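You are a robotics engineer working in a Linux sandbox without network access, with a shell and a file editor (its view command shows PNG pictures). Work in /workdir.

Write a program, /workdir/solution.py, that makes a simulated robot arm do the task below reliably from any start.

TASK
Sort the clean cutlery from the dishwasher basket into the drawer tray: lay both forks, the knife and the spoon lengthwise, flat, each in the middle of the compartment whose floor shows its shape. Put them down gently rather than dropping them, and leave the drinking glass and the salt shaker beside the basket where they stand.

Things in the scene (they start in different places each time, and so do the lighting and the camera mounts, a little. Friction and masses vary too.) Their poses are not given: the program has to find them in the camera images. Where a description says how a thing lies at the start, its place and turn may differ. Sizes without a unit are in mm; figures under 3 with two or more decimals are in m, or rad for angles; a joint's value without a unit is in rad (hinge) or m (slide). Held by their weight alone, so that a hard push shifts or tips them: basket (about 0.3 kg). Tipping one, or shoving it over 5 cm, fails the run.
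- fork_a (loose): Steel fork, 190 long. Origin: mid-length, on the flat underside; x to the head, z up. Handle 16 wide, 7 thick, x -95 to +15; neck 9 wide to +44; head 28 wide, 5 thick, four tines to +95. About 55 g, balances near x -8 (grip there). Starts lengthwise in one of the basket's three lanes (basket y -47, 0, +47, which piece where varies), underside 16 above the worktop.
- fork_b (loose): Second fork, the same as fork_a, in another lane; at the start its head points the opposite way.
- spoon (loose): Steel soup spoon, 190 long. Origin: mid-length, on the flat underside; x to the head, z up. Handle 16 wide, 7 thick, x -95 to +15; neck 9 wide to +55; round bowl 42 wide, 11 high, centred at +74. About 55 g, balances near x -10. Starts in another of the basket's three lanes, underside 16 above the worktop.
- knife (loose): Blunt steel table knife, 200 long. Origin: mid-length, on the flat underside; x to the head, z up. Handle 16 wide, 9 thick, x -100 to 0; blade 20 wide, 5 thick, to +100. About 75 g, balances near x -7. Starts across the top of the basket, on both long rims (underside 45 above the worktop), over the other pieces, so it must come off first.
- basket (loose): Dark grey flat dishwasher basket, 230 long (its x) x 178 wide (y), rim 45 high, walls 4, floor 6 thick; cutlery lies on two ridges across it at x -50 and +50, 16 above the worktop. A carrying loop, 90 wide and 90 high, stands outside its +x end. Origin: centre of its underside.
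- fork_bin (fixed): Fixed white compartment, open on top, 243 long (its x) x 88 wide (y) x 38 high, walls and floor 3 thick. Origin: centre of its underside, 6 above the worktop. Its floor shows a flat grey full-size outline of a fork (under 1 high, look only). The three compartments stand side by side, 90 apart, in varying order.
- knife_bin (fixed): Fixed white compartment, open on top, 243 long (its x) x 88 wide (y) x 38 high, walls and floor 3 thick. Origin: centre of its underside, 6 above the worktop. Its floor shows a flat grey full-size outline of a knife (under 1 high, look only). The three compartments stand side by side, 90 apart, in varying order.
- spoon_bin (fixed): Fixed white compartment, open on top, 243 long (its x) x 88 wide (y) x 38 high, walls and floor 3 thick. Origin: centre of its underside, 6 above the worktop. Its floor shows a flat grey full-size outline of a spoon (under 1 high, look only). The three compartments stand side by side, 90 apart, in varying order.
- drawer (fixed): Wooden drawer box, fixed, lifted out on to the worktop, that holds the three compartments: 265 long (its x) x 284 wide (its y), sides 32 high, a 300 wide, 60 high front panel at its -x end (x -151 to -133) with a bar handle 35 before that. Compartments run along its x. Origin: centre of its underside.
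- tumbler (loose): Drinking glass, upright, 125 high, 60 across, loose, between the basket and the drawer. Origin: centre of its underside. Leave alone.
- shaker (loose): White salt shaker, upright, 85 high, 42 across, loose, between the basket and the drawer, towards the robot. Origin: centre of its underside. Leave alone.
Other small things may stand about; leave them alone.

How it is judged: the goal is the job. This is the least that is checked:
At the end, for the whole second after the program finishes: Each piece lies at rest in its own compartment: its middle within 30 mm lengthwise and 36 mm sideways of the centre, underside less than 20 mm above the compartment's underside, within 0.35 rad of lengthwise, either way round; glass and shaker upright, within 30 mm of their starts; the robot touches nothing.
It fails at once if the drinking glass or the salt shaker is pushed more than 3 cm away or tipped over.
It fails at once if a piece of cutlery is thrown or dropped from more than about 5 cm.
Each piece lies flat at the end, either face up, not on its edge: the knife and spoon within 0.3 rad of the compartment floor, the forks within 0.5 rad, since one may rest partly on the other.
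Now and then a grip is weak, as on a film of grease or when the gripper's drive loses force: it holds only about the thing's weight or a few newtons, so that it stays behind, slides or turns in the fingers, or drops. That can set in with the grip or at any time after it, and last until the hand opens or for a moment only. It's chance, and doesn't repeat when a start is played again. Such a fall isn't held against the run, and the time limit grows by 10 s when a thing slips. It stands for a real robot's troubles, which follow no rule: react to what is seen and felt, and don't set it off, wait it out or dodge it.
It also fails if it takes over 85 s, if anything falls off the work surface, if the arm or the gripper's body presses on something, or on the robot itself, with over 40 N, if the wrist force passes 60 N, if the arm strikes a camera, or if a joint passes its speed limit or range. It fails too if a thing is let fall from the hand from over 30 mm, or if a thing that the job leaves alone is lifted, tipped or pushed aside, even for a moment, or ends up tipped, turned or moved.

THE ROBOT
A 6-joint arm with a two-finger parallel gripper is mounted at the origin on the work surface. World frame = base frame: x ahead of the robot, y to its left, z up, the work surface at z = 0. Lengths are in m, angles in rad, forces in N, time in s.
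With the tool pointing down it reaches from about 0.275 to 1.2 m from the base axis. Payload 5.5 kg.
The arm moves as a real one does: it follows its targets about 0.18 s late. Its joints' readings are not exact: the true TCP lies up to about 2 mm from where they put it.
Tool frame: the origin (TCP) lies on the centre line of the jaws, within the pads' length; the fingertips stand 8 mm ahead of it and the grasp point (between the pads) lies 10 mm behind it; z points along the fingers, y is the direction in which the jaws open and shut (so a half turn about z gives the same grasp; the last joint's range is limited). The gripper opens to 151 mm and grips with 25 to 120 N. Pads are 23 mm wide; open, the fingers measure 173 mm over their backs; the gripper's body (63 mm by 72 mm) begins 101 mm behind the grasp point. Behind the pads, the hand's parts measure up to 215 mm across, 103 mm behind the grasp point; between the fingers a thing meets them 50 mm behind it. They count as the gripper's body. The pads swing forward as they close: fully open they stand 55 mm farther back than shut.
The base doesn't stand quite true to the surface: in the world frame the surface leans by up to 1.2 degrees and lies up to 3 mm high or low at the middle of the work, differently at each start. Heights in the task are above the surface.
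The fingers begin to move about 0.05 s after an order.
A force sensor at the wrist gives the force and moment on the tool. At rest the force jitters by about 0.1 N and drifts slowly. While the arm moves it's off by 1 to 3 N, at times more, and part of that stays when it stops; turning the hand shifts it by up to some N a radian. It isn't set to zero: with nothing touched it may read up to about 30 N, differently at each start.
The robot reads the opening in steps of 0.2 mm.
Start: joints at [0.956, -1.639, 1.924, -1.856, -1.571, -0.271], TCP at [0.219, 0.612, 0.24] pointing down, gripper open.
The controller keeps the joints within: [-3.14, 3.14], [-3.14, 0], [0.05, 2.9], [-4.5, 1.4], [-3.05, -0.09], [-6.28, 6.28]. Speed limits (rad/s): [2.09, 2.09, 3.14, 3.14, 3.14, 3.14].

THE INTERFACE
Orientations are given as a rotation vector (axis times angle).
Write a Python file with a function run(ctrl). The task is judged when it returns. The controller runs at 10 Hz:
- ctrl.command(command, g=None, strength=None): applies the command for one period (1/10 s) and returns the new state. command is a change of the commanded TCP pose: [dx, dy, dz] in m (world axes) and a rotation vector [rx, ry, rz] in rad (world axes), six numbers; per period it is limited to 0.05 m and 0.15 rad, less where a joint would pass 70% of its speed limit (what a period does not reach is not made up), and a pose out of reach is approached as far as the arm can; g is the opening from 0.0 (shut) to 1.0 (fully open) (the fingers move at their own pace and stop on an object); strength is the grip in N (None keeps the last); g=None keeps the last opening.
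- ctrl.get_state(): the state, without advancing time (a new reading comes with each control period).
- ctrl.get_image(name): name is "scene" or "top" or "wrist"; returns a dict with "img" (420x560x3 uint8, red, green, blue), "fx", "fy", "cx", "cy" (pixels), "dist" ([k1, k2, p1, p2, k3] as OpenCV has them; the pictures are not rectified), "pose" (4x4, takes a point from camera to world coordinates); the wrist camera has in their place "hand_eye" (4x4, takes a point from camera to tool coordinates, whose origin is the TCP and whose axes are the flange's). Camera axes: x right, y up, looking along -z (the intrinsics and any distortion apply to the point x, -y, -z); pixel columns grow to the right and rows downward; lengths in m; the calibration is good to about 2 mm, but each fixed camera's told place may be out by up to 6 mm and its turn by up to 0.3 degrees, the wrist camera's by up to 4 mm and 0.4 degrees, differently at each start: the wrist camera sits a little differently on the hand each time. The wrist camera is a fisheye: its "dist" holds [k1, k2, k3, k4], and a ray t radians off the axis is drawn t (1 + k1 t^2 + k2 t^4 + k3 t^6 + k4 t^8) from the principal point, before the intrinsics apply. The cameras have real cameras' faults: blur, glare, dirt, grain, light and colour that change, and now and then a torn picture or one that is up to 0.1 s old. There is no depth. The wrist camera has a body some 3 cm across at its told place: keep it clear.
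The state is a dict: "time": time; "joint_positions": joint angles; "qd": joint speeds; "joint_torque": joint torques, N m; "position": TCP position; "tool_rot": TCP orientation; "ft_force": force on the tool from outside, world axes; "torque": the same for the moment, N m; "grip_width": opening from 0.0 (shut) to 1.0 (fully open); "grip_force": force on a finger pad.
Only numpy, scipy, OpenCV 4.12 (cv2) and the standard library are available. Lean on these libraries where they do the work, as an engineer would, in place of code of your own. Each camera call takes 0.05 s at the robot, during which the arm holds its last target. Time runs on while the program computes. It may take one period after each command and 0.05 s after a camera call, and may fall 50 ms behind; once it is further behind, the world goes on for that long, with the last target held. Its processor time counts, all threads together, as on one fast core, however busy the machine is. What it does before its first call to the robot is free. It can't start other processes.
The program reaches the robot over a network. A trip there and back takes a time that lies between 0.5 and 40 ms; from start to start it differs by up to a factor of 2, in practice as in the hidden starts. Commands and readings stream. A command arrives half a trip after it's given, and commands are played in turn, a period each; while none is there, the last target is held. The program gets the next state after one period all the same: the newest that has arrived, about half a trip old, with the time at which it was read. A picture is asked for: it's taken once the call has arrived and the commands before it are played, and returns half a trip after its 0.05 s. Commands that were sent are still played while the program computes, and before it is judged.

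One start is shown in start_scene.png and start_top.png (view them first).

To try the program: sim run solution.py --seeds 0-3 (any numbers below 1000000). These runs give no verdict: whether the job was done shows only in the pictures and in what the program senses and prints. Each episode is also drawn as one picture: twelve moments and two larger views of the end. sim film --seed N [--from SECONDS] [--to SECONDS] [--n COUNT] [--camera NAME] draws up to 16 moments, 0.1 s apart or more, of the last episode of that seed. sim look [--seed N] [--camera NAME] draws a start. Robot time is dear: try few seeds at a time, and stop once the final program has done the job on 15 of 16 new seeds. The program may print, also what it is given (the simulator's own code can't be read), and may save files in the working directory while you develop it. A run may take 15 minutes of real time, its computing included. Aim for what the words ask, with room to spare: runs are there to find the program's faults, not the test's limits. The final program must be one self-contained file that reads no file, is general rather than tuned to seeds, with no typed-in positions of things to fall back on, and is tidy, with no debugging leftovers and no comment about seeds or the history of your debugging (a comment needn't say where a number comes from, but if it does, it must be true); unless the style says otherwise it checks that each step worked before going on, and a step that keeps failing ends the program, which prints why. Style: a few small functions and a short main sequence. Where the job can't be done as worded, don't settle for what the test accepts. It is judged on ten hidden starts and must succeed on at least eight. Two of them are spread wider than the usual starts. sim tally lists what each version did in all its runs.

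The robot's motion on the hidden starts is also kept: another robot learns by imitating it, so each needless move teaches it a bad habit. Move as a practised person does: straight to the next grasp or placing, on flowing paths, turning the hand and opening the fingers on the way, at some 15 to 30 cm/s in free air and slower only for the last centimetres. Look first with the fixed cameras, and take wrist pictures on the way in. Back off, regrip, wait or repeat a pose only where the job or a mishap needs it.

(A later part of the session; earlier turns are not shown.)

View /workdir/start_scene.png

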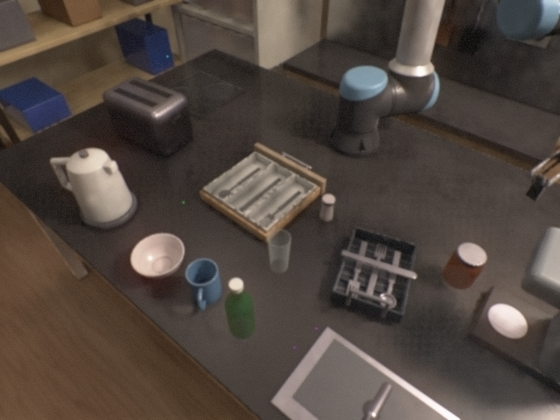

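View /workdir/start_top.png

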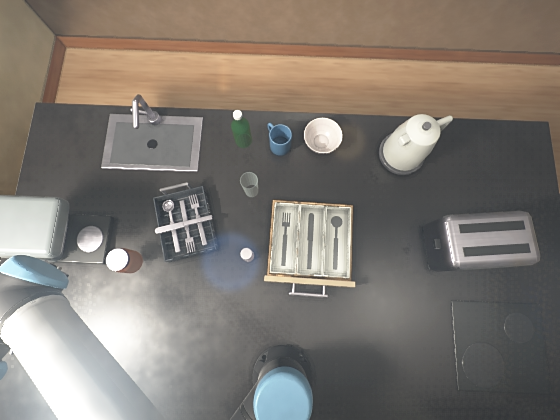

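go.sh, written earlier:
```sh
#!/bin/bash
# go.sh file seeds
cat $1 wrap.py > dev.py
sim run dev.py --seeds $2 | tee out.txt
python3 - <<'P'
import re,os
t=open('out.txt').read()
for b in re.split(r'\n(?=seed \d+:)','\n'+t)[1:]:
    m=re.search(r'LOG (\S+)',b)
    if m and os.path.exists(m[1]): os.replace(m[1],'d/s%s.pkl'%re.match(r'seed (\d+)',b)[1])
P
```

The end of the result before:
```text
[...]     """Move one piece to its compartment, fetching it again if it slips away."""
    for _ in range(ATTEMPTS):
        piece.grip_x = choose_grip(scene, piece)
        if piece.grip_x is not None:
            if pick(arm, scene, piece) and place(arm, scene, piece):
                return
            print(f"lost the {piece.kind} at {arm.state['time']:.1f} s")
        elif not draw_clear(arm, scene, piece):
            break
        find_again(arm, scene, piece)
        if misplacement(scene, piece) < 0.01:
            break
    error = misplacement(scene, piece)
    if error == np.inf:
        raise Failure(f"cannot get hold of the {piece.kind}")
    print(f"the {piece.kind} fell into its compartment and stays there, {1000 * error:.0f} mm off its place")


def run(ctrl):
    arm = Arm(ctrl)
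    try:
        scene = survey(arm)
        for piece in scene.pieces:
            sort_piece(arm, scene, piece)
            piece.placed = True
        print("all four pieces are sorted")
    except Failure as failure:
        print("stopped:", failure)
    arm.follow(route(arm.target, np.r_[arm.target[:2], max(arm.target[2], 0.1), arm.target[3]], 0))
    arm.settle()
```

```bash
cd /workdir && cat -n solution.py | sed -n 1,420p
```

```bash
cd /workdir && cat -n solution.py | sed -n 420,900p; cat go.sh wrap.py
```

```text
     1	"""Sort the cutlery from the dishwasher basket into the drawer tray.
     2	
     3	A fixed camera gives the rough layout, the wrist camera the exact poses, and a
     4	light touch the moment to let go. A piece that slips out is found and picked again.
     5	
     6	A thing's pose is (x, y, z, yaw, pitch). A hand pose is (x, y, z, yaw), pointing down.
     7	Lengths are in m, but for the outlines, which are in mm.
     8	"""
     9	from dataclasses import dataclass
    10	from functools import lru_cache
    11	from itertools import permutations, product
    12	
    13	import cv2
    14	import numpy as np
    15	from scipy.interpolate import BPoly, interp1d
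    16	from scipy.ndimage import gaussian_filter1d
    17	from scipy.optimize import least_squares, linprog
    18	from scipy.spatial import KDTree
    19	from scipy.spatial.transform import Rotation
    20	
    21	cv2.setNumThreads(1)
    22	
    23	# The things; heights are above the worktop.
    24	KINDS = ("fork", "spoon", "knife")
    25	ORDERS = list(permutations(KINDS))  # of the compartments, from the drawer's -y to its +y
    26	LANE_PITCH, BIN_PITCH = 0.047, 0.090
    27	LANE_Z, RIM_Z, FLOOR_Z, DRAWER_Z, WALL_Z = 0.016, 0.045, 0.009, 0.032, 0.044
    28	UPRIGHTS = {"shaker": 0.085, "glass": 0.125}
    29	GRIP_X = {"fork": -0.008, "spoon": -0.010, "knife": -0.0155}  # the knife's keeps the pads off its blade
    30	FORK_SIDE = 0.016  # the forks lie side by side, with room for a finger between them
    31	WORK_CENTRE, WORK_RADIUS = (0.55, 0.05), 0.5  # the area searched
    32	
    33	# The hand and its motion.
    34	PERIOD, STRENGTH = 0.1, 30
    35	FULL_OPENING, LOOK_OPENING, PICK_OPENING, RELEASE_OPENING = 0.151, 0.13, 0.032, 0.020
    36	TIP_AHEAD, FINGER_LINK, FINGER_THICKNESS = 0.008, 0.080, 0.011
    37	GRIP_DEPTH = 0.003  # of the fingertips below a piece's underside
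    38	CLEAR_Z, LOOK_Z = 0.125, 0.18
    39	CREEP, TOUCH_FORCE = 0.0004, 3.0  # per period: contact is so stiff that a faster touch would be a knock
    40	MIN_ROOM = 0.002
    41	ENDS_WEIGHT = 4
    42	AGREED, FOUND, ATTEMPTS = 0.5, 0.45, 5
    43	
    44	
    45	class Failure(Exception):
    46	    """A step that keeps failing."""
    47	
    48	
    49	# ---------------------------------------------------------------- geometry
    50	
    51	def matrix(pose):
    52	    return Rotation.from_euler("ZY", pose[3:5]).as_matrix()
    53	
    54	
    55	def to_world(points, pose):
    56	    return points @ matrix(pose).T + pose[:3]
    57	
    58	
    59	def to_local(points, pose):
    60	    return (points - pose[:3]) @ matrix(pose)
    61	
    62	
    63	def offset(pose, x=0.0, y=0.0, z=0.0, turn=0.0):
    64	    """A pose moved along its own axes and turned about the vertical."""
    65	    return np.r_[to_world(np.array([x, y, z]), pose), pose[3] + turn, pose[4]]
    66	
    67	
    68	def at_height(pose, eye, z):
    69	    """A pose slid along the line of sight to a height."""
    70	    return np.r_[eye + (pose[:3] - eye) * (z - eye[2]) / (pose[2] - eye[2]), pose[3:]]
    71	
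    72	
    73	def nearest_turn(yaw, to):
    74	    """The yaw, or the same line the other way round, that is nearest to another."""
    75	    return to + (yaw - to + np.pi / 2) % np.pi - np.pi / 2
    76	
    77	
    78	def coincide(a, b, distance, angle):
    79	    return np.linalg.norm((a - b)[:2]) < distance and np.cos(a[3] - b[3]) > np.cos(angle)
    80	
    81	
    82	def box(*sides):
    83	    return np.array(list(product(*sides)))
    84	
    85	
    86	def arc(x, y, radius, start, stop, top):
    87	    return [(x + radius * np.cos(a), y + radius * np.sin(a), top) for a in np.linspace(start, stop, 12)]
    88	
    89	
    90	def mirrored(half):
    91	    return half + [(x, -y, top) for x, y, top in half[::-1]]
    92	
    93	
    94	def rectangle(back, front, half_width, top):
    95	    return mirrored([(back, -half_width, top), (front, -half_width, top)])
    96	
    97	
    98	def edge_points(outline):
    99	    """Rows of (point, outward normal) along an outline, closer together on its details."""
   100	    corners, rows = np.array(outline) / 1000, []
   101	    for a, b in zip(corners, np.roll(corners, -1, axis=0)):
   102	        dx, dy = (b - a)[:2]
   103	        length = np.hypot(dx, dy)
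   104	        count = round(length / (0.004 if length > 0.025 else 0.002))
   105	        rows += [np.r_[a + (b - a) * (i + 0.5) / count, dy / length, -dx / length, 0] for i in range(count)]
   106	    return np.array(rows)
   107	
   108	
   109	# Anticlockwise corners: x, y and the height of the top face.
   110	HANDLE = [(-95, -8, 7), (15, -8, 7), (15, -4.5, 5)]
   111	OUTLINES = {
   112	    "fork": mirrored(HANDLE + [(44, -4.5, 5), (44, -14, 5), (95, -14, 5), (95, -10, 5), (60, -10, 5),
   113	                               (60, -6, 5), (95, -6, 5), (95, -2, 5), (60, -2, 5)]),
   114	    "spoon": mirrored(HANDLE + [(53, -4.5, 5)] + arc(74, 0, 21, -2.9, -0.1, 11)),
   115	    "knife": ([(-100, -8, 9), (0, -8, 9), (0, -9, 5)] + arc(90, 1, 10, -np.pi / 2, np.pi / 2, 5)
   116	              + [(0, 11, 5), (0, 8, 9), (-100, 8, 9)]),
   117	    "bar": rectangle(-90, 90, 8, 0),  # any piece, seen from afar
   118	    "drawer": mirrored([(-151, -150, 0), (-133, -150, 0), (-133, -142, 0), (132.5, -142, 0)]),
   119	    "panel": rectangle(-151, -133, 150, 60 - 9),
   120	    "pull": rectangle(-190, -151, 65, 40 - 9),
   121	    "bin": rectangle(-118.5, 118.5, 41, 44 - 9),
   122	    "basket": rectangle(-111, 111, 85, 45 - 16) + rectangle(-115, 115, 89, 45 - 16),
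   123	    "ridges": rectangle(-50, 50, 85, 0),
   124	    "loop": rectangle(115, 135, 45, 90 - 16),
   125	    "glass": arc(0, 0, 30, 0, 5.76, 0),
   126	    "shaker": arc(0, 0, 21, 0, 5.76, 0),
   127	    # The open hand's light outer link, in axes along the tool's y, z and x, measured from wrist pictures.
   128	    "link": arc(98.9, 13.9, 8.3, -1.25, 1.89, 3.7) + arc(24.5, -10.8, 8.3, 1.89, 5.03, 3.7),
   129	}
   130	LINK_POSE = np.array([0, -0.1286, 0.0167, 0, 0])  # where the links are seen on average
   131	MOUNT_BIAS = np.array([0.0028, 0, 0])  # the camera's average error, from views a quarter turn apart
   132	EDGES = {name: edge_points(outline) for name, outline in OUTLINES.items()}
   133	
   134	
   135	# ---------------------------------------------------------------- matching outlines to pictures
   136	
   137	class View:
   138	    """One picture with its camera; hidden and outlying pixels read as NaN."""
   139	
   140	    def __init__(self, picture, camera_pose):
   141	        self.grey = picture["img"].astype(np.float32) @ np.float32([0.3, 0.5, 0.2])
   142	        self.K = np.array([[picture["fx"], 0, picture["cx"]], [0, picture["fy"], picture["cy"]], [0, 0, 1]])
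   143	        self.dist = np.array(picture["dist"], float)
   144	        self.lens = cv2.fisheye if "hand_eye" in picture else cv2
   145	        self.eye = camera_pose[:3, 3]
   146	        self.to_camera = np.diag([1, -1, -1]) @ camera_pose[:3, :3].T
   147	
   148	    def pixels(self, points):
   149	        local = (points.reshape(-1, 1, 3) - self.eye) @ self.to_camera.T
   150	        pixels = self.lens.projectPoints(local, np.zeros(3), np.zeros(3), self.K, self.dist)[0]
   151	        return pixels.reshape(*points.shape[:-1], 2).astype(np.float32)
   152	
   153	    def hide(self, points):
   154	        cv2.fillConvexPoly(self.grey, cv2.convexHull(self.pixels(points)).astype(np.int32), float("nan"))
   155	
   156	    def read(self, pixels):
   157	        return cv2.remap(self.grey, pixels, None, cv2.INTER_LINEAR, borderValue=float("nan"))
   158	
   159	    def plan(self, pose, half, res):
   160	        """The plane of a pose as seen from above, `half` pixels to each side of it."""
   161	        axes = matrix(pose)[:, :2] * res
   162	        rays = self.to_camera @ np.c_[axes, pose[:3] - axes @ half - self.eye]
   163	        maps = self.lens.initUndistortRectifyMap(self.K, self.dist, np.linalg.inv(rays), np.eye(3),
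   164	                                                 tuple(2 * half + 1), cv2.CV_32FC1)
   165	        return self.read(cv2.merge(maps))
   166	
   167	
   168	def gradient(image, signed):
   169	    """Edge vectors and their lengths. Doubling the angle makes dark-on-bright and bright-on-dark alike."""
   170	    dx, dy = (np.nan_to_num(cv2.Sobel(image, cv2.CV_32F, *order)) for order in ((1, 0), (0, 1)))
   171	    if not signed:
   172	        dx, dy = cv2.polarToCart(cv2.magnitude(dx, dy), 2 * cv2.phase(dx, dy))
   173	    return cv2.merge([dx, dy]), cv2.magnitude(dx, dy)
   174	
   175	
   176	@lru_cache(maxsize=None)
   177	def template(name, res, signed):
   178	    """The edges of a bright outline, scaled so that a perfect match scores 1."""
   179	    corners, fine = np.array(OUTLINES[name])[:, :2] / 1000 / res, 8
   180	    half = np.abs(corners).max(axis=0).astype(int) + 3
   181	    image = np.zeros((2 * half[::-1] + 1) * fine, np.float32)
   182	    cv2.fillPoly(image, [((corners + half + 0.5) * fine).astype(np.int32)], 1.0)
   183	    edges, lengths = gradient(cv2.resize(image, tuple(2 * half + 1), interpolation=cv2.INTER_AREA), signed)
   184	    weights = np.ones_like(lengths)
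   185	    if name in KINDS and not signed:  # ends and shoulders tell a piece from a wall's parallel lines
   186	        weights[edges[..., 0] > 0] = ENDS_WEIGHT
   187	    return edges * weights[..., None] / (lengths * weights).sum()
   188	
   189	
   190	def edge_field(view, pose, half, res, signed):
   191	    """The edge vectors on a plane, the clear ones of about unit length whatever their contrast."""
   192	    edges, lengths = gradient(view.plan(pose, half, res), signed)
   193	    return edges / (lengths + lengths.mean() + 1)[..., None]
   194	
   195	
   196	def score_map(view, name, pose, radius, res, signed=True):
   197	    """How well an outline matches at each shift from a pose."""
   198	    pattern = template(name, res, signed)
   199	    half = np.array(pattern.shape[1::-1]) // 2 + round(radius / res)
   200	    return cv2.matchTemplate(edge_field(view, pose, half, res, signed), pattern, cv2.TM_CCORR)
   201	
   202	
   203	def peak(scores, pose, res):
   204	    """The best score of a map and the pose it stands for. The peak is wiped, to let the next one show."""
   205	    _, best, _, place = cv2.minMaxLoc(scores)
   206	    cv2.circle(scores, place, 5, -1.0, cv2.FILLED)
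   207	    return best, offset(pose, *(np.array(place) - len(scores) // 2) * res)
   208	
   209	
   210	def best_of(candidates):
   211	    return max(candidates, key=lambda candidate: candidate[0])
   212	
   213	
   214	def spread(limit, step):
   215	    return np.arange(-limit, limit + 1e-6, step)
   216	
   217	
   218	def either_way(turns):
   219	    return np.r_[turns, turns + np.pi]
   220	
   221	
   222	def search(view, name, guess, radius, res, turns, top=0.006):
   223	    """The best (score, pose) near a guess of an outline that is seen `top` above its pose."""
   224	    planes = [offset(guess, z=top, turn=turn) for turn in turns]
   225	    score, pose = best_of(peak(score_map(view, name, plane, radius, res), plane, res) for plane in planes)
   226	    return score, offset(pose, z=-top)
   227	
   228	
   229	def sight_edges(view, edges, pose, reach, signed):
   230	    """The edge rows that are in view, and for each the ray to the strongest edge seen near it."""
   231	    edges = edges.copy()
   232	    facing = np.sum((to_local(view.eye, pose) - edges[:, :3]) * edges[:, 3:], axis=1) > 0
   233	    edges[facing & (edges[:, 2] < 0.01), 2] = 0  # a low side that shows ends at the underside
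   234	    points, normals = to_world(edges[:, :3], pose), edges[:, 3:] @ matrix(pose).T
   235	    steps = spread(reach, reach / 8)
   236	    profiles = view.read(view.pixels(points[:, None] + steps[:, None] * normals[:, None]))
   237	    seen = np.isfinite(profiles).all(axis=1)
   238	    slopes = -gaussian_filter1d(profiles[seen], 1.2, axis=1, order=1, mode="nearest")
   239	    slopes = np.maximum(slopes if signed else np.abs(slopes), 1e-6)
   240	    weights = slopes ** 2 * (np.abs(steps - steps[slopes.argmax(axis=1)][:, None]) < 0.0013)
   241	    shifts = weights @ steps / weights.sum(axis=1)
   242	    return edges[seen], points[seen] + shifts[:, None] * normals[seen] - view.eye
   243	
   244	
   245	def edge_misses(view, edges, rays, pose):
   246	    """How far outside the outline each ray passes."""
   247	    eye, rays = to_local(view.eye, pose), rays @ matrix(pose)
   248	    hits = eye + rays * ((edges[:, 2] - eye[2]) / rays[:, 2])[:, None]
   249	    return np.sum((hits - edges[:, :3]) * edges[:, 3:], axis=1)
   250	
   251	
   252	def fit(view, edges, pose, fallen=False):
   253	    """Adjust a pose to the picture: (share of the edges that agree, pose).
   254	
   255	    A fallen piece may be darker than what it lies on; its edges are then too unsure to give its height.
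   256	    """
   257	    free = [0, 1, 3] if fallen else [0, 1, 2, 3]
   258	    basis, stiffness = np.eye(5)[free], np.array([0.05, 0.05, 0.05, 0.005])[free]
   259	    for reach in (0.004, 0.0025, 0.0025):
   260	        rows, rays = sight_edges(view, edges, pose, reach, not fallen)
   261	        ends = np.abs(rows[:, 3]) > 0.7
   262	        if ends.sum() < 4 or len(rows) < 0.3 * len(edges):
   263	            return 0.0, pose
   264	
   265	        def misses(change):  # the last unknown is how much glare fattens the outline
   266	            moved = pose + change[:-1] @ basis
   267	            return np.r_[edge_misses(view, rows, rays, moved) - change[-1], change[:-1] * stiffness]
   268	
   269	        result = least_squares(misses, np.zeros(len(free) + 1), loss="cauchy", f_scale=0.0005,
   270	                               x_scale="jac", gtol=None, ftol=1e-3, max_nfev=10)
   271	        pose = pose + result.x[:-1] @ basis
   272	    agree = np.abs(result.fun[:len(rows)]) < 0.0007
   273	    return np.sqrt(agree[ends].mean() * agree[~ends].mean()), pose
   274	
   275	
   276	def likeness(view, kind, pose):
   277	    """How clearly both the ends and the sides of a piece show at a pose, dark or bright: 0 to 1."""
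   278	    res, half, edges = 0.001, np.array([108, 28]), EDGES[kind]
   279	    near = edges[:, None, :2] + spread(res, res)[:, None] * edges[:, None, 3:5]
   280	    found = cv2.remap(edge_field(view, offset(pose, z=0.005), half, res, signed=False),
   281	                      np.float32(near / res + half), None, cv2.INTER_NEAREST)
   282	    doubled = 2 * np.arctan2(edges[:, 4], edges[:, 3])[:, None]
   283	    match = (found[..., 0] * np.cos(doubled) + found[..., 1] * np.sin(doubled)).max(axis=1)
   284	    ends, head = np.abs(edges[:, 3]) > 0.7, edges[:, 0] > 0.015
   285	    parts = [match[part].mean() for part in (ends, ~ends & head, ~ends & ~head)]
   286	    return np.cbrt(np.prod(np.maximum(parts, 0)))
   287	
   288	
   289	def locate(view, kind, guess, radius, turns):
   290	    """Search for a piece near a guess and fit it: (agreement, pose)."""
   291	    return fit(view, EDGES[kind], search(view, kind, guess, radius, 0.002, turns)[1])
   292	
   293	
   294	# ---------------------------------------------------------------- finding the things
   295	
   296	@dataclass(eq=False)
   297	class Piece:
   298	    kind: str
   299	    pose: np.ndarray
   300	    grip_x: float = 0.0
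   301	    just_seen: bool = False
   302	    fallen: bool = False
   303	    placed: bool = False
   304	
   305	
   306	@dataclass
   307	class Scene:
   308	    overview: View  # from a fixed camera, with the basket and the drawer hidden
   309	    basket: np.ndarray  # at the height of its ridges
   310	    tray: np.ndarray  # at the height of its floor
   311	    votes: np.ndarray  # for each of ORDERS
   312	    pieces: list
   313	    tray_measured: bool = False
   314	    floor_error: float = None  # felt minus seen, once a piece has been set down
   315	
   316	    @property
   317	    def order(self):
   318	        return ORDERS[self.votes.argmax()]
   319	
   320	
   321	def compartments(tray):
   322	    return [offset(tray, y=side * BIN_PITCH) for side in (-1, 0, 1)]
   323	
   324	
   325	def order_scores(view, tray, radius):
   326	    """How well each of ORDERS explains the dark outlines on the tray's floor."""
   327	    scores = []
   328	    for turn in spread(0.04, 0.04):
   329	        maps = [{kind: score_map(view, kind, pose, radius, 0.003) for kind in KINDS}
   330	                for pose in compartments(offset(tray, turn=turn))]
   331	        scores.append([-sum(m[kind] for m, kind in zip(maps, order)).min() / 3 for order in ORDERS])
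   332	    return np.max(scores, axis=0)
   333	
   334	
   335	def find_basket(view):
   336	    """Search the work area for three bright bars with a fourth across: (score, pose)."""
   337	    found, pitch = [], 8
   338	    res = LANE_PITCH / pitch
   339	    for yaw in spread(np.pi / 2, 0.09):
   340	        pose = np.r_[WORK_CENTRE, LANE_Z, yaw, 0]
   341	        along = score_map(view, "bar", offset(pose, z=0.006), WORK_RADIUS, res)
   342	        across = score_map(view, "bar", offset(pose, z=0.035, turn=np.pi / 2), WORK_RADIUS, res)
   343	        across = cv2.dilate(cv2.rotate(across, cv2.ROTATE_90_CLOCKWISE), np.ones((3, 4 * pitch + 1)))
   344	        parts = [np.roll(along, lane * pitch, axis=0) for lane in (-1, 0, 1)] + [across]
   345	        found.append(peak((np.mean(parts, axis=0) + np.min(parts, axis=0)) / 2, pose, res))
   346	    return best_of(found)
   347	
   348	
   349	def read_overview(view):
   350	    """The rough layout from a fixed camera: (score, scene)."""
   351	    drawer_score, tray = search(view, "drawer", np.r_[WORK_CENTRE, FLOOR_Z, 0, 0], WORK_RADIUS, 0.008,
   352	                                spread(0.8, 0.08), DRAWER_Z - FLOOR_Z)
   353	    votes = order_scores(view, tray, 0.015)
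   354	    view.hide(to_world(box((-0.155, 0.135), (-0.145, 0.145), (0, WALL_Z)), tray))
   355	    basket_score, basket = find_basket(view)
   356	    across = offset(basket, z=RIM_Z - LANE_Z, turn=np.pi / 2)
   357	    _, knife = search(view, "bar", across, 0.09, 0.003, spread(0.2, 0.05))
   358	    view.hide(to_world(box((-0.11, 0.11), (-0.085, 0.085), [0]), basket))
   359	    return min(drawer_score, basket_score), Scene(view, basket, tray, votes, [Piece("knife", knife)])
   360	
   361	
   362	def lanes(basket):
   363	    return [offset(basket, y=side * LANE_PITCH) for side in (-1, 0, 1)]
   364	
   365	
   366	def read_basket(view, basket, knife):
   367	    """The four pieces near their rough places, knife first: (agreement, pieces)."""
   368	    fits = [locate(view, "knife", knife, 0.03, either_way(spread(0.09, 0.045)))]
   369	    view.hide(to_world(EDGES["knife"][:, :3], fits[0][1]))
   370	    _, basket = best_of(peak(sum(score_map(view, "bar", lane, 0.03, 0.003) for lane in lanes(pose)), pose, 0.003)
   371	                        for pose in (offset(basket, turn=turn) for turn in spread(0.08, 0.04)))
   372	    found = [{kind: search(view, kind, lane, 0.02, 0.002, either_way(spread(0.1, 0.05))) for kind in ("fork", "spoon")}
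   373	             for lane in lanes(basket)]
   374	    spoon_lane = max(found, key=lambda lane: lane["spoon"][0] - lane["fork"][0])
   375	    kinds = ["spoon" if lane is spoon_lane else "fork" for lane in found]
   376	    fits += [fit(view, EDGES[kind], lane[kind][1]) for lane, kind in zip(found, kinds)]
   377	    agreements, poses = map(np.array, zip(*fits))
   378	    heights = np.array([RIM_Z, LANE_Z, LANE_Z, LANE_Z])
   379	    heights += np.median(poses[:, 2] - heights)
   380	    pieces = [Piece(kind, at_height(pose, view.eye, z)) for kind, pose, z in zip(["knife"] + kinds, poses, heights)]
   381	    return min(agreements[0], np.median(agreements)), pieces
   382	
   383	
   384	def read_tray(view, guess, order):
   385	    """The exact pose of the tray's floor, from its outlines and the drawer's rim: (agreement, pose)."""
   386	    found, radius, res = [], 0.024, 0.003
   387	    for turn in spread(0.06, 0.03):
   388	        tray = offset(guess, turn=turn)
   389	        outlines = sum(score_map(view, kind, pose, radius, res) for kind, pose in zip(order, compartments(tray)))
   390	        rim = score_map(view, "drawer", offset(tray, z=DRAWER_Z - FLOOR_Z), radius, res)
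   391	        found.append(peak(rim / 2 - outlines, tray, res))
   392	    flat_and_dark = [1, 1, 0, -1, -1, 0]
   393	    edges = [EDGES[kind] * flat_and_dark + [0, (i - 1) * BIN_PITCH, 0, 0, 0, 0] for i, kind in enumerate(order)]
   394	    sides_and_back = EDGES["drawer"][EDGES["drawer"][:, 0] > -0.1] + [0, 0, DRAWER_Z - FLOOR_Z, 0, 0, 0]
   395	    return fit(view, np.vstack(edges + [sides_and_back]), best_of(found)[1])
   396	
   397	
   398	def read_mount(picture):
   399	    """How far the wrist camera sits from its told place, from the open hand's links: (agreement, shift)."""
   400	    view = View(picture, picture["hand_eye"][[1, 2, 0, 3]])
   401	    edges = np.vstack([EDGES["link"], EDGES["link"] * [-1, 1, 1, -1, 1, 1]])
   402	    fits = [fit(view, edges, offset(LINK_POSE, *shift)) for shift in product((-0.002, 0.002), repeat=3)]
   403	    fits += [fit(view, edges, pose) for _, pose in fits]
   404	    agreement, pose = best_of((agreement * (np.linalg.norm((pose - LINK_POSE)[:3]) < 0.0055), pose)
   405	                              for agreement, pose in fits)
   406	    return agreement, (LINK_POSE - pose)[[2, 0, 1]] + MOUNT_BIAS
   407	
   408	
   409	def worktop_z(scene, place):
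   410	    """The height of the worktop, which is taken to lean as it does from the tray to the basket."""
   411	    start, run = scene.tray[2] - FLOOR_Z, (scene.basket - scene.tray)[:2]
   412	    return start + (scene.basket[2] - LANE_Z - start) * (place[:2] - scene.tray[:2]) @ run / (run @ run)
   413	
   414	
   415	def ground_z(scene, place):
   416	    """The height of the tray's floor, the basket's floor or the worktop, whichever is under a point."""
   417	    for pose, half, height in ((scene.tray, (0.133, 0.142), FLOOR_Z), (scene.basket, (0.115, 0.089), 0.006)):
   418	        if np.all(np.abs(to_local(place, pose)[:2]) < half):
   419	            return worktop_z(scene, place) + height
   420	    return worktop_z(scene, place)
```

```text
   420	    return worktop_z(scene, place)
   421	
   422	
   423	def top_edges(scene, piece):
   424	    """Points along the tops of the basket, the drawer and the other pieces."""
   425	    things = [(name, scene.basket) for name in ("basket", "ridges", "loop")]
   426	    things += [("panel", scene.tray), ("pull", scene.tray), ("drawer", offset(scene.tray, z=DRAWER_Z - FLOOR_Z))]
   427	    things += [("bin", pose) for pose in compartments(scene.tray)]
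   428	    things += [(other.kind, other.pose) for other in scene.pieces if other is not piece]
   429	    return np.vstack([to_world(EDGES[name][:, :3], pose) for name, pose in things])
   430	
   431	
   432	def rests(scene, supports, pose, eye):
   433	    """The ways a piece seen at a pose could lie: slid along the line of sight and tilted, as low as it can get.
   434	
   435	    Whether an end just catches a wall, and which way the piece tips over one, are both tried.
   436	    """
   437	    level, ends, found = np.r_[pose[:2], 0, pose[3], 0], np.array([-0.09, 0.09]), []
   438	    x, y, z = to_local(supports, level).T
   439	    ground = [ground_z(scene, offset(level, x=end)[:3]) for end in ends]
   440	    for reach, balance in ((0.085, -0.008), (0.105, -0.02), (0.105, 0.004)):
   441	        under = (np.abs(x) < reach) & (np.abs(y) < 0.004)
   442	        walls = under & (z > max(ground) + 0.02)
   443	        under &= ~(walls & (walls.sum() > 25))  # it would not stay on a wall that runs along it
   444	        arms = np.r_[x[under], ends]
   445	        height, slope = linprog([1, balance], -np.c_[np.ones_like(arms), arms], -np.r_[z[under], ground],
   446	                                bounds=(None, None)).x
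   447	        if not any(abs(other[2] - height) < 0.002 and abs(np.tan(other[4]) + slope) < 0.03 for other in found):
   448	            found.append(np.r_[at_height(pose, eye, height)[:4], -np.arctan(slope)])
   449	    return found
   450	
   451	
   452	def hunt(view, scene, piece, centre, radius, outlines):
   453	    """A fallen piece anywhere round a point, told from known things and the named outlines: (score, pose)."""
   454	    def novelty(pose):  # 1 down to 0, as more and more of its edges are those of something else
   455	        known = known_edges.query(view.pixels(to_world(edges[:, :3], pose)))[0] < 2.6
   456	        return np.interp(known.mean(), [0.35, 0.85], [1, 0])
   457	
   458	    def refit(pose):
   459	        fitted = [fit(view, edges, rest, fallen=True)[1] for rest in rests(scene, supports, pose, view.eye)]
   460	        return best_of((likeness(view, piece.kind, pose) * novelty(pose), pose) for pose in fitted)
   461	
   462	    edges, supports = EDGES[piece.kind], top_edges(scene, piece)
   463	    painted = [to_world(EDGES[kind][:, :3] * [1, 1, 0], pose)
   464	               for kind, pose in zip(scene.order, compartments(scene.tray)) if kind in outlines]
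   465	    painted += [to_world(EDGES["bin"][:, :3] * [1, 1, 0], pose) for pose in compartments(scene.tray)]
   466	    known_edges, peaks, guesses, res = KDTree(view.pixels(np.vstack([supports] + painted))), [], [], 0.0025
   467	    for z, yaw in product((0.015, 0.046), np.arange(0, 2 * np.pi, 0.07)):
   468	        plane = np.r_[centre, worktop_z(scene, centre) + z, yaw, 0]
   469	        scores = score_map(view, piece.kind, plane, radius, res, signed=False)
   470	        peaks += [peak(scores, plane, res) for _ in range(3)]
   471	    for _, top in sorted(peaks, key=lambda candidate: -candidate[0]):
   472	        pose = offset(top, z=-0.006)
   473	        if len(guesses) < 20 and novelty(pose) > 0.4 and not any(coincide(pose, g, 0.008, 0.08) for g in guesses):
   474	            guesses.append(pose)
   475	    ranked = sorted(map(refit, guesses), key=lambda candidate: -candidate[0])
   476	    return best_of([refit(offset(pose, x=x)) for _, pose in ranked[:3] for x in spread(0.007, 0.007)] + [(0.0, piece.pose)])
   477	
   478	
   479	def find_upright(scene, name):
   480	    """The top rim of the glass or the shaker, which stand between the basket and the drawer."""
   481	    foot, res = np.r_[(scene.basket + scene.tray)[:2] / 2, 0, 0, 0], 0.003
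   482	    planes = [offset(foot, z=share * UPRIGHTS[name]) for share in (0, 1, 1)]
   483	    scores = sum(score_map(scene.overview, name, plane, 0.3, res, signed=name == "shaker") for plane in planes)
   484	    return to_world(EDGES[name][:, :3], peak(scores, planes[-1], res)[1])
   485	
   486	
   487	# ---------------------------------------------------------------- the arm
   488	
   489	def swing(opening):
   490	    """How far the pads stand back from where they are when shut."""
   491	    return FINGER_LINK - np.sqrt(FINGER_LINK ** 2 - (opening / 2) ** 2)
   492	
   493	
   494	def hand_parts(opening, holding):
   495	    """Point sets, in the tool frame, whose hulls cover the hand and its load in the wrist picture."""
   496	    gap, back = opening / 2, swing(opening)
   497	    pad = box((-0.014, 0.014), (gap - 0.001, gap + 0.013), (0.01 - back, -0.05 - back))
   498	    links = np.vstack([box((-0.02, 0.02), (gap, gap + 0.036), [-0.04 - 1.3 * back]),
   499	                       box((-0.02, 0.023), (0.004, 0.034), [-0.14])])
   500	    parts = [part * [1, side, 1] for part in (pad, links) for side in (-1, 1)]
   501	    parts.append(box((-0.03, 0.025), (-0.036, 0.036), (-0.13, -0.16)))
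   502	    return parts + [box((-0.12, 0.12), (-0.012, 0.012), [0])] * holding
   503	
   504	
   505	def route(start, goal, clear_z=CLEAR_Z):
   506	    """Hand poses, one a period: straight up, over an arch that clears the glass, straight down."""
   507	    rise, fall = start.copy(), goal.copy()
   508	    rise[2], fall[2] = max(start[2], clear_z), max(goal[2], clear_z)
   509	    lift = np.array([0, 0, min(0.08, np.linalg.norm((goal - start)[:2]) / 2), 0])
   510	    corners = np.array([rise, rise + lift * (start[2] < clear_z), fall + lift * (goal[2] < clear_z), fall])
   511	    arch = BPoly(corners[:, None], [0, 1])(np.linspace(0, 1, 200))
   512	    path = np.vstack([np.linspace(start, rise, 200), arch, np.linspace(fall, goal, 200)])
   513	
   514	    # Heights and turns are weighted, so that the hand slows where it climbs, sinks or turns much.
   515	    lengths = np.linalg.norm(np.diff(path, axis=0) * [1, 1, 1.35, 0.25], axis=1) + 1e-9
   516	    done = np.cumsum(lengths) - lengths / 2
   517	    speeds = np.minimum(0.3, np.sqrt(2 * np.minimum(0.7 * done, 0.5 * (lengths.sum() - done))))
   518	    times = np.r_[0, np.cumsum(lengths / speeds)]
   519	    return interp1d(times, path, axis=0)(np.linspace(0, times[-1], int(times[-1] / PERIOD) + 2)[1:])
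   520	
   521	
   522	class Arm:
   523	    """The robot, its commanded hand pose and its wrist camera."""
   524	
   525	    def __init__(self, ctrl):
   526	        self.ctrl, self.state = ctrl, ctrl.get_state()
   527	        x_axis = Rotation.from_rotvec(self.state["tool_rot"]).apply([1, 0, 0])
   528	        self.target = np.r_[self.state["position"], np.arctan2(x_axis[1], x_axis[0])]
   529	        self.camera_shift = np.zeros(3)
   530	        self.gripped_at, self.slipped = 0.0, False
   531	
   532	    @property
   533	    def opening(self):
   534	        return self.state["grip_width"] * FULL_OPENING
   535	
   536	    @property
   537	    def holding(self):
   538	        return bool(self.opening > 0.002 and self.state["grip_force"] > 0.2)
   539	
   540	    def step(self, target=None, opening=None):
   541	        change = np.zeros(4) if target is None else target - self.target
   542	        self.target = self.target + change
   543	        self.state = self.ctrl.command(np.r_[change[:3], 0, 0, change[3]],
   544	                                       None if opening is None else opening / FULL_OPENING, STRENGTH)
   545	
   546	    def follow(self, path, opening=None):
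   547	        """Move along a path, and set the fingers once they are clear of the walls."""
   548	        for target in path:
   549	            self.step(target, opening if self.state["position"][2] > 0.09 else None)
   550	
   551	    def carry(self, path):
   552	        """Move along a path with a piece; False as soon as it is gone."""
   553	        for target in path:
   554	            self.slipped |= abs(self.opening - self.gripped_at) > 0.0005
   555	            lowest = path[-1, 2] + 0.004 * self.slipped  # one that has slipped may stick out below the fingers
   556	            self.step(np.r_[target[:2], max(target[2], min(lowest, self.target[2])), target[3]])
   557	            if not self.holding:  # sink no farther, and see whether the fingers catch it again
   558	                self.follow([np.r_[target[:2], max(self.target[2], self.state["position"][2]), target[3]]] * 2)
   559	                if not self.holding:
   560	                    return False
   561	        return True
   562	
   563	    def settle(self):
   564	        for _ in range(5):
   565	            if np.linalg.norm(self.state["position"] - self.target[:3]) > 0.0015:
   566	                self.step()
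   567	
   568	    def feel_down(self, lowest):
   569	        """Creep down to a height; True if something is touched on the way."""
   570	        first = self.state["ft_force"][2]
   571	        while self.target[2] > lowest:
   572	            before = self.state["ft_force"][2]
   573	            self.step(self.target - [0, 0, CREEP, 0])
   574	            if self.state["ft_force"][2] > min(before + TOUCH_FORCE, first + 5 * TOUCH_FORCE):
   575	                return True
   576	        return False
   577	
   578	    def drag(self, shift, free_force):
   579	        """Slide sideways while pressing down with about 10 N more than the force read in free air."""
   580	        steps = int(np.linalg.norm(shift) / 0.002) + 1
   581	        for _ in range(steps):
   582	            self.step(self.target + np.r_[shift / steps, (self.state["ft_force"][2] - free_force - 10) / 200e3, 0])
   583	        self.step()
   584	
   585	    def grip(self):
   586	        """Shut the fingers; True if they hold something."""
   587	        self.step(opening=0)
   588	        for _ in range(10):
   589	            before = self.opening
   590	            self.step()
   591	            if before - self.opening < 0.001:
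   592	                break
   593	        self.gripped_at, self.slipped = self.opening, False
   594	        return self.holding
   595	
   596	    def release(self):
   597	        self.step(self.target + [0, 0, 0.001, 0], RELEASE_OPENING)
   598	        for _ in range(10):
   599	            self.step()
   600	            if self.opening > RELEASE_OPENING - 0.002:
   601	                return
   602	        raise Failure("the fingers do not open")
   603	
   604	    def look(self, camera="wrist"):
   605	        picture = self.ctrl.get_image(camera)
   606	        if camera != "wrist":
   607	            return View(picture, picture["pose"])
   608	        states = self.state, self.ctrl.get_state()  # the picture is taken between the two
   609	        self.state, tool, mount = states[1], np.eye(4), np.array(picture["hand_eye"])
   610	        tool[:3, :3] = Rotation.from_rotvec([state["tool_rot"] for state in states]).mean().as_matrix()
   611	        tool[:3, 3] = np.mean([state["position"] for state in states], axis=0)
   612	        mount[:3, 3] += self.camera_shift
   613	        view = View(picture, tool @ mount)
   614	        for part in hand_parts(self.opening, self.holding):
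   615	            view.hide(part @ tool[:3, :3].T + tool[:3, 3])
   616	        return view
   617	
   618	
   619	# ---------------------------------------------------------------- the job
   620	
   621	def insist(what, attempts, needed=AGREED):
   622	    """The result of the first of some lazy (score, result) attempts that is good enough."""
   623	    for score, result in attempts:
   624	        if score >= needed:
   625	            return result
   626	    raise Failure(f"cannot make out {what}")
   627	
   628	
   629	def survey(arm):
   630	    """Calibrate the wrist camera, find the rough layout, and read the basket on the way to the knife."""
   631	    arm.camera_shift = insist("the hand in the wrist picture",
   632	                              (read_mount(arm.ctrl.get_image("wrist")) for _ in range(ATTEMPTS)), 0.4)
   633	    scene = insist("the basket and the drawer",
   634	                   (read_overview(arm.look(camera)) for camera in ("top", "top", "scene", "scene")), 0.38)
   635	    knife = scene.pieces[0].pose
   636	    arm.follow(route(arm.target, np.r_[knife[:2], LOOK_Z, nearest_turn(knife[3], arm.target[3])]), LOOK_OPENING)
   637	    arm.settle()
   638	    scene.pieces = insist("the cutlery in the basket",
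   639	                          (read_basket(arm.look(), scene.basket, knife) for _ in range(ATTEMPTS)))
   640	    scene.pieces[0].just_seen = True
   641	    scene.basket = np.mean([np.r_[piece.pose[:3], nearest_turn(piece.pose[3], scene.basket[3]), 0]
   642	                            for piece in scene.pieces[1:]], axis=0)
   643	    return scene
   644	
   645	
   646	def measure_tray(arm, scene):
   647	    view = arm.look()
   648	    scene.votes += order_scores(view, scene.tray, 0.021)
   649	    return read_tray(view, scene.tray, scene.order)
   650	
   651	
   652	def slot(scene, piece):
   653	    """The pose in which a piece belongs."""
   654	    centre = compartments(scene.tray)[scene.order.index(piece.kind)]
   655	    if piece.kind == "fork":
   656	        taken = [to_local(other.pose[:3], centre)[1] for other in scene.pieces
   657	                 if other.kind == "fork" and other.placed]
   658	        centre = offset(centre, y=-FORK_SIDE * np.sign(taken[0]) if taken else -FORK_SIDE)
   659	    centre[2] = ground_z(scene, centre[:3])
   660	    return centre
   661	
   662	
   663	def hand_at(pose, grip_x, near_yaw):
   664	    """The hand pose that holds a piece."""
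   665	    return np.r_[offset(pose, x=grip_x)[:3] + [0, 0, TIP_AHEAD - GRIP_DEPTH], nearest_turn(pose[3], near_yaw)]
   666	
   667	
   668	def obstacles(scene, piece):
   669	    """Points that the hand must miss on its way down to a piece."""
   670	    return np.vstack([top_edges(scene, piece)] + [find_upright(scene, name) for name in UPRIGHTS if piece.fallen])
   671	
   672	
   673	def clearance(hand, opening, points):
   674	    """The sideways gap from the fingers, and the wider links above them, to the points they pass."""
   675	    x, y, height = np.abs(to_local(points[points[:, 2] > hand[2] - TIP_AHEAD - 0.003], np.r_[hand, 0])).T
   676	    fingers = np.maximum(x - 0.012, y - opening / 2 - FINGER_THICKNESS)
   677	    links = np.maximum(x - 0.022, y - opening / 2 - 0.033)[height > 0.046]
   678	    return min(fingers.min(initial=1), links.min(initial=1))
   679	
   680	
   681	def roomiest(piece, room_at):
   682	    """Of the places along the handle, the nearest to the balance point with room enough: (room, place)."""
   683	    shifts = np.arange(-0.072, 0.001 if piece.kind == "knife" else 0.01, 0.004)
   684	    rooms = np.array([room_at(GRIP_X[piece.kind] + shift) for shift in shifts])
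   685	    best = np.argmax(np.minimum(rooms, 0.008 if piece.fallen else 0.004) - 0.05 * np.abs(shifts))
   686	    return rooms[best], GRIP_X[piece.kind] + shifts[best]
   687	
   688	
   689	def choose_grip(scene, piece):
   690	    """Where along the handle to grip, or None if there is no room for the hand."""
   691	    if not any(other.fallen for other in scene.pieces):
   692	        return GRIP_X[piece.kind]
   693	    points = obstacles(scene, piece)
   694	    room, x = roomiest(piece, lambda x: clearance(hand_at(piece.pose, x, 0), PICK_OPENING, points))
   695	    return x if room > MIN_ROOM else None
   696	
   697	
   698	def draw_clear(arm, scene, piece):
   699	    """Press the shut fingers on a hemmed-in piece and slide it out sideways; False if it has nowhere to go."""
   700	    def press(side, x):
   701	        return hand_at(offset(piece.pose, y=side * 0.008, z=GRIP_DEPTH + 0.008), x, arm.target[3])
   702	
   703	    def room_for(side, shift):
   704	        moved = offset(piece.pose, y=side * shift)
   705	        return roomiest(piece, lambda x: min(clearance(press(side, x), 0, points),
   706	                                             clearance(hand_at(moved, x, 0), PICK_OPENING, points), 0.007))
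   707	
   708	    points = obstacles(scene, piece)
   709	    room, x, side, shift = best_of((*room_for(side, shift), side, shift)
   710	                                   for shift, side in product((0.014, 0.02, 0.026), (-1, 1)))
   711	    if room <= MIN_ROOM:
   712	        return False
   713	    arm.follow(route(arm.target, press(side, x) + [0, 0, 0.009, 0]), 0)
   714	    arm.settle()
   715	    free_force, piece.fallen = arm.state["ft_force"][2], True
   716	    if arm.feel_down(press(side, x)[2] - 0.006):
   717	        arm.drag(side * shift * matrix(piece.pose)[:2, 1], free_force)
   718	    return True
   719	
   720	
   721	def approach(arm, piece, goal):
   722	    """Go down to a hand pose, checking the piece on the way unless it was just seen."""
   723	    path = route(arm.target, goal)
   724	    if piece.just_seen:
   725	        arm.follow(path, PICK_OPENING)
   726	        return True
   727	    split = np.flatnonzero(path[:, 2] > goal[2] + 0.07)[-1] + 2
   728	    arm.follow(path[:split], PICK_OPENING)
   729	    for trusted in (0.004, 0.015):  # a larger shift may be a stale picture, so it has to show in a second one
   730	        agreement, pose = locate(arm.look(), piece.kind, piece.pose, 0.014, spread(0.04, 0.04))
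   731	        if agreement >= AGREED and abs(to_local(pose[:3], piece.pose)[1]) < trusted:
   732	            piece.pose[[0, 1, 3]] = pose[[0, 1, 3]]
   733	            change = (hand_at(piece.pose, piece.grip_x, goal[3]) - goal) * [1, 1, 0, 1]
   734	            arm.follow(path[split:] + np.minimum(1, np.linspace(0.3, 1.6, len(path) - split))[:, None] * change)
   735	            return True
   736	    return False
   737	
   738	
   739	def pick(arm, scene, piece):
   740	    """Take hold of a piece. The height of a fallen one is less sure, so the fingers feel their way."""
   741	    goal = hand_at(piece.pose, piece.grip_x, arm.target[3])
   742	    reached = approach(arm, piece, goal + [0, 0, 0.007 * piece.fallen, 0])
   743	    piece.just_seen = False
   744	    if not reached:
   745	        return False
   746	    if piece.fallen and arm.feel_down(goal[2] - 0.003):
   747	        arm.follow([arm.target + [0, 0, swing(PICK_OPENING) + 0.001, 0]] * 3)  # the pads come forward as they shut
   748	    arm.settle()
   749	    return arm.grip()
   750	
   751	
   752	def place(arm, scene, piece):
   753	    """Carry a piece to its compartment, lower it until it is felt to be down, and let go."""
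   754	    turn = 0 if np.cos(piece.pose[3] - arm.target[3]) > 0 else np.pi
   755	    clear_z = CLEAR_Z + 0.12 * abs(piece.pose[4])  # one end of a sloping piece hangs low
   756	    if not scene.tray_measured:
   757	        above = hand_at(offset(slot(scene, piece), z=clear_z + 0.01, turn=turn), piece.grip_x, scene.tray[3])
   758	        if not arm.carry(route(arm.target, above, clear_z)):
   759	            return False
   760	        arm.settle()
   761	        scene.tray = insist("the tray", (measure_tray(arm, scene) for _ in range(ATTEMPTS)), 0.45)
   762	        scene.tray_measured = True
   763	    pose = offset(slot(scene, piece), turn=turn)
   764	    touch = hand_at(offset(pose, z=GRIP_DEPTH), piece.grip_x, scene.tray[3])
   765	    unsure = any(other.fallen for other in scene.pieces if other.kind == piece.kind)
   766	    margin = 0.011 if unsure else 0.006 if scene.floor_error is None else 0.0028 + scene.floor_error
   767	    held = arm.carry(route(arm.target, touch + [0, 0, margin, 0], clear_z))
   768	    if not held and np.linalg.norm(arm.state["position"] - touch[:3]) > 0.015:  # nearer, it is as good as down
   769	        return False
   770	    if held and not arm.feel_down(touch[2] - 0.01):
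   771	        raise Failure(f"the floor of the {piece.kind}'s compartment is not where it was seen")
   772	    if held and not unsure and not arm.slipped:
   773	        scene.floor_error = arm.state["position"][2] - touch[2]
   774	    arm.release()
   775	    piece.pose = pose
   776	    return True
   777	
   778	
   779	def look_from(arm, hand, opening):
   780	    arm.follow(route(arm.target, hand), opening)
   781	    arm.settle()
   782	    return arm.look()
   783	
   784	
   785	def still_there(view, piece):
   786	    """Whether a piece lies about where it did, at the same height; if so its pose is updated."""
   787	    agreement, pose = locate(view, piece.kind, piece.pose, 0.012, spread(0.08, 0.04))
   788	    found = agreement > 0.6 and abs(pose[2] - piece.pose[2]) < 0.008 and likeness(view, piece.kind, pose) > 0.4
   789	    if found:
   790	        piece.pose[[0, 1, 3]] = pose[[0, 1, 3]]
   791	    return found
   792	
   793	
   794	def look_round(arm, scene, piece, place, yaw, radius):
   795	    """Look round a point for a fallen piece, and see whether it has moved the others: (score, pose)."""
   796	    behind = place - 0.05 * np.array([np.cos(yaw), np.sin(yaw)])  # so that the fingers hide little
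   797	    view = look_from(arm, np.r_[behind, LOOK_Z, yaw], LOOK_OPENING)
   798	    for other in scene.pieces:
   799	        if other is not piece and not other.placed:
   800	            still_there(view, other)
   801	    if not scene.tray_measured:
   802	        agreement, tray = read_tray(view, scene.tray, scene.order)
   803	        scene.tray = tray if agreement > 0.8 else scene.tray
   804	    score, pose = hunt(view, scene, piece, place, radius, KINDS)
   805	    home = slot(scene, piece)[:2]
   806	    if score < FOUND and np.linalg.norm(place - home) < 0.07:  # then it may lie right on its own outline
   807	        return hunt(view, scene, piece, home, 0.025, set(KINDS) - {piece.kind})
   808	    return score, pose
   809	
   810	
   811	def find_again(arm, scene, piece):
   812	    """Look for a lost piece: where it lay, if the hand is still over it, then round where it was lost."""
   813	    here, piece.just_seen = arm.target[:2].copy(), True
   814	    if not piece.fallen and np.linalg.norm(here - piece.pose[:2]) < 0.03:
   815	        if still_there(look_from(arm, np.r_[here, max(arm.target[2], CLEAR_Z), arm.target[3]], PICK_OPENING), piece):
   816	            return
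   817	    for place in (here, here - [0.1, 0], here + [0.1, 0], scene.basket[:2], scene.tray[:2]):
   818	        score, pose = look_round(arm, scene, piece, place, arm.target[3], 0.2)
   819	        yaw = nearest_turn(pose[3], arm.target[3])
   820	        sure = score > FOUND + 0.1 and coincide(np.r_[pose[:3], yaw], np.r_[place, 0, arm.target[3]], 0.07, 0.6)
   821	        if score > FOUND - 0.1 and not sure:
   822	            score, pose = look_round(arm, scene, piece, pose[:2], yaw, 0.025)
   823	        if score > FOUND:
   824	            piece.pose, piece.fallen = pose, True
   825	            return
   826	    raise Failure(f"cannot find the {piece.kind} again")
   827	
   828	
   829	def misplacement(scene, piece):
   830	    """How far a piece's ends lie sideways from their places; infinite unless it is flat in its compartment."""
   831	    centre = compartments(scene.tray)[scene.order.index(piece.kind)]
   832	    x, y, z = np.abs(to_local(piece.pose[:3], centre))
   833	    may_be_the_outline = coincide(piece.pose, centre, 0.004, 0.04)  # only a grip can tell
   834	    if x > 0.03 or y > 0.04 or z > 0.012 or abs(piece.pose[4]) > 0.15 or may_be_the_outline:
   835	        return np.inf
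   836	    return max(abs(to_local(offset(piece.pose, x=end)[:3], slot(scene, piece))[1]) for end in (-0.095, 0.095))
   837	
   838	
   839	def sort_piece(arm, scene, piece):
   840	    """Move one piece to its compartment, fetching it again if it slips away."""
   841	    for _ in range(ATTEMPTS):
   842	        piece.grip_x = choose_grip(scene, piece)
   843	        if piece.grip_x is not None:
   844	            if pick(arm, scene, piece) and place(arm, scene, piece):
   845	                return
   846	            print(f"lost the {piece.kind} at {arm.state['time']:.1f} s")
   847	        elif not draw_clear(arm, scene, piece):
   848	            break
   849	        find_again(arm, scene, piece)
   850	        if misplacement(scene, piece) < 0.01:
   851	            break
   852	    error = misplacement(scene, piece)
   853	    if error == np.inf:
   854	        raise Failure(f"cannot get hold of the {piece.kind}")
   855	    print(f"the {piece.kind} fell into its compartment and stays there, {1000 * error:.0f} mm off its place")
   856	
   857	
   858	def run(ctrl):
   859	    arm = Arm(ctrl)
   860	    try:
   861	        scene = survey(arm)
   862	        for piece in scene.pieces:
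   863	            sort_piece(arm, scene, piece)
   864	            piece.placed = True
   865	        print("all four pieces are sorted")
   866	    except Failure as failure:
   867	        print("stopped:", failure)
   868	    arm.follow(route(arm.target, np.r_[arm.target[:2], max(arm.target[2], 0.1), arm.target[3]], 0))
   869	    arm.settle()
#!/bin/bash
# go.sh file seeds
cat $1 wrap.py > dev.py; [ -n "$3" ] && echo "INJECT = $3" >> dev.py
sim run dev.py --seeds $2 | tee out.txt
python3 - <<'P'
import re,os
t=open('out.txt').read()
for b in re.split(r'\n(?=seed \d+:)','\n'+t)[1:]:
    m=re.search(r'LOG (\S+)',b)
    if m and os.path.exists(m[1]): os.replace(m[1],'d/s%s.pkl'%re.match(r'seed (\d+)',b)[1])
P

_run = run
INJECT = {}
def run(ctrl):
    import pickle, os, time
    np.set_printoptions(suppress=True, legacy='1.25', linewidth=200)
    log = {'img': [], 'st': []}
    G = globals()
    def spy(name, fmt):
        f = G[name]
        def g(*a, **k):
            r = f(*a, **k); print('  %5.1f' % ctrl.get_state()['time'], name, fmt(r, *a)); return r
        G[name] = g
    mm = lambda p: None if p is None else (np.array(p) * 1e3).round(1)
    spy('read_mount', lambda r, *a: (round(r[0], 2), mm(r[1])))
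    spy('read_overview', lambda r, *a: (round(r[0], 2), r[1].votes.round(2)))
    spy('read_basket', lambda r, *a: (round(r[0], 2), mm(r[1][1].pose[2] - LANE_Z)))
    spy('read_tray', lambda r, *a: (round(r[0], 2), mm(r[1])))
    spy('locate', lambda r, v, k, g, *a: (k, round(r[0], 2), mm(r[1] - g)))
    spy('draw_clear', lambda r, *a: r)
    spy('hunt', lambda r, v, s, k, *a: (k.kind, round(r[0], 2), mm(r[1])))
    hh = G['hunt']
    def hunt2(v, s, p, *a):
        import copy
        r = hh(v, s, p, *a); log.setdefault('hunts', []).append((len(log['img']) - 1, s.basket.copy(), s.tray.copy(), s.votes.copy(), [(q.kind, q.pose.copy(), q is p) for q in s.pieces], copy.deepcopy(a), copy.deepcopy(r))); return r
    G['hunt'] = hunt2
    cg = G['choose_grip']
    def choose(s, p):
        r = cg(s, p)
        if r is None or p.fallen or abs(r - GRIP_X[p.kind]) > 1e-4: print('   grip', p.kind, r, r and mm(clearance(hand_at(p.pose, r, 0), PICK_OPENING, obstacles(s, p))))
        log['scene'] = (s.basket, s.tray, s.order, [(q.kind, q.pose.copy()) for q in s.pieces])
        return r
    G['choose_grip'] = choose
    fd = Arm.feel_down
    def feel(s, low):
        z0 = s.target[2]; r = fd(s, low)
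        print('        touch', r, 'dz', mm(s.state['position'][2] - low - .01), 'crept', mm(z0 - s.target[2]), 'w', mm(s.opening), 'F', round(s.state['grip_force'], 1), 'SLIP' * s.slipped); return r
    Arm.feel_down = feel
    if G.get('TRUTH'):
        gr = Arm.grip; ap = G['approach']; cur = {}
        def appr(a, p, g): cur['p'] = p; cur['first'] = p.pose.copy(); return ap(a, p, g)
        G['approach'] = appr
        def grip(s):
            s.step(); s.step(); p = cur['p']; q, t = fit(s.look(), EDGES[p.kind], p.pose)
            print('        still', round(q, 2), 'vs first', mm(t - cur['first']), 'vs used', mm(t - p.pose)); return gr(s)
        Arm.grip = grip
    S = {'n': -1, 'k': 0, 'g': 1}
    class W:
        def get_state(s): return ctrl.get_state()
        def command(s, c, g=None, f=None):
            if g == 0 and S['g'] != 0 and ctrl.get_state()['position'][2] < .08: S['n'] += 1; S['k'] = 0
            if g is not None: S['g'] = g
            S['k'] += 1
            if S['n'] in INJECT and S['g'] == 0:
                d = S['k'] - INJECT[S['n']]
                if d == 0: g = 0.16; print('   INJECT at', mm(ctrl.get_state()['position']))
                if d == 2: g = 0
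            st = ctrl.command(c, g, f); log['st'].append(((c, g), st)); return st
        def get_image(s, n):
            p = ctrl.get_image(n); log['img'].append((n, p, ctrl.get_state(), len(log['st']))); return p
    try:
        _run(W())
    finally:
        name = 'd/r%d.pkl' % (time.time() * 1000 % 1e8); print('LOG', name)
        pickle.dump(log, open(name, 'wb'))
```

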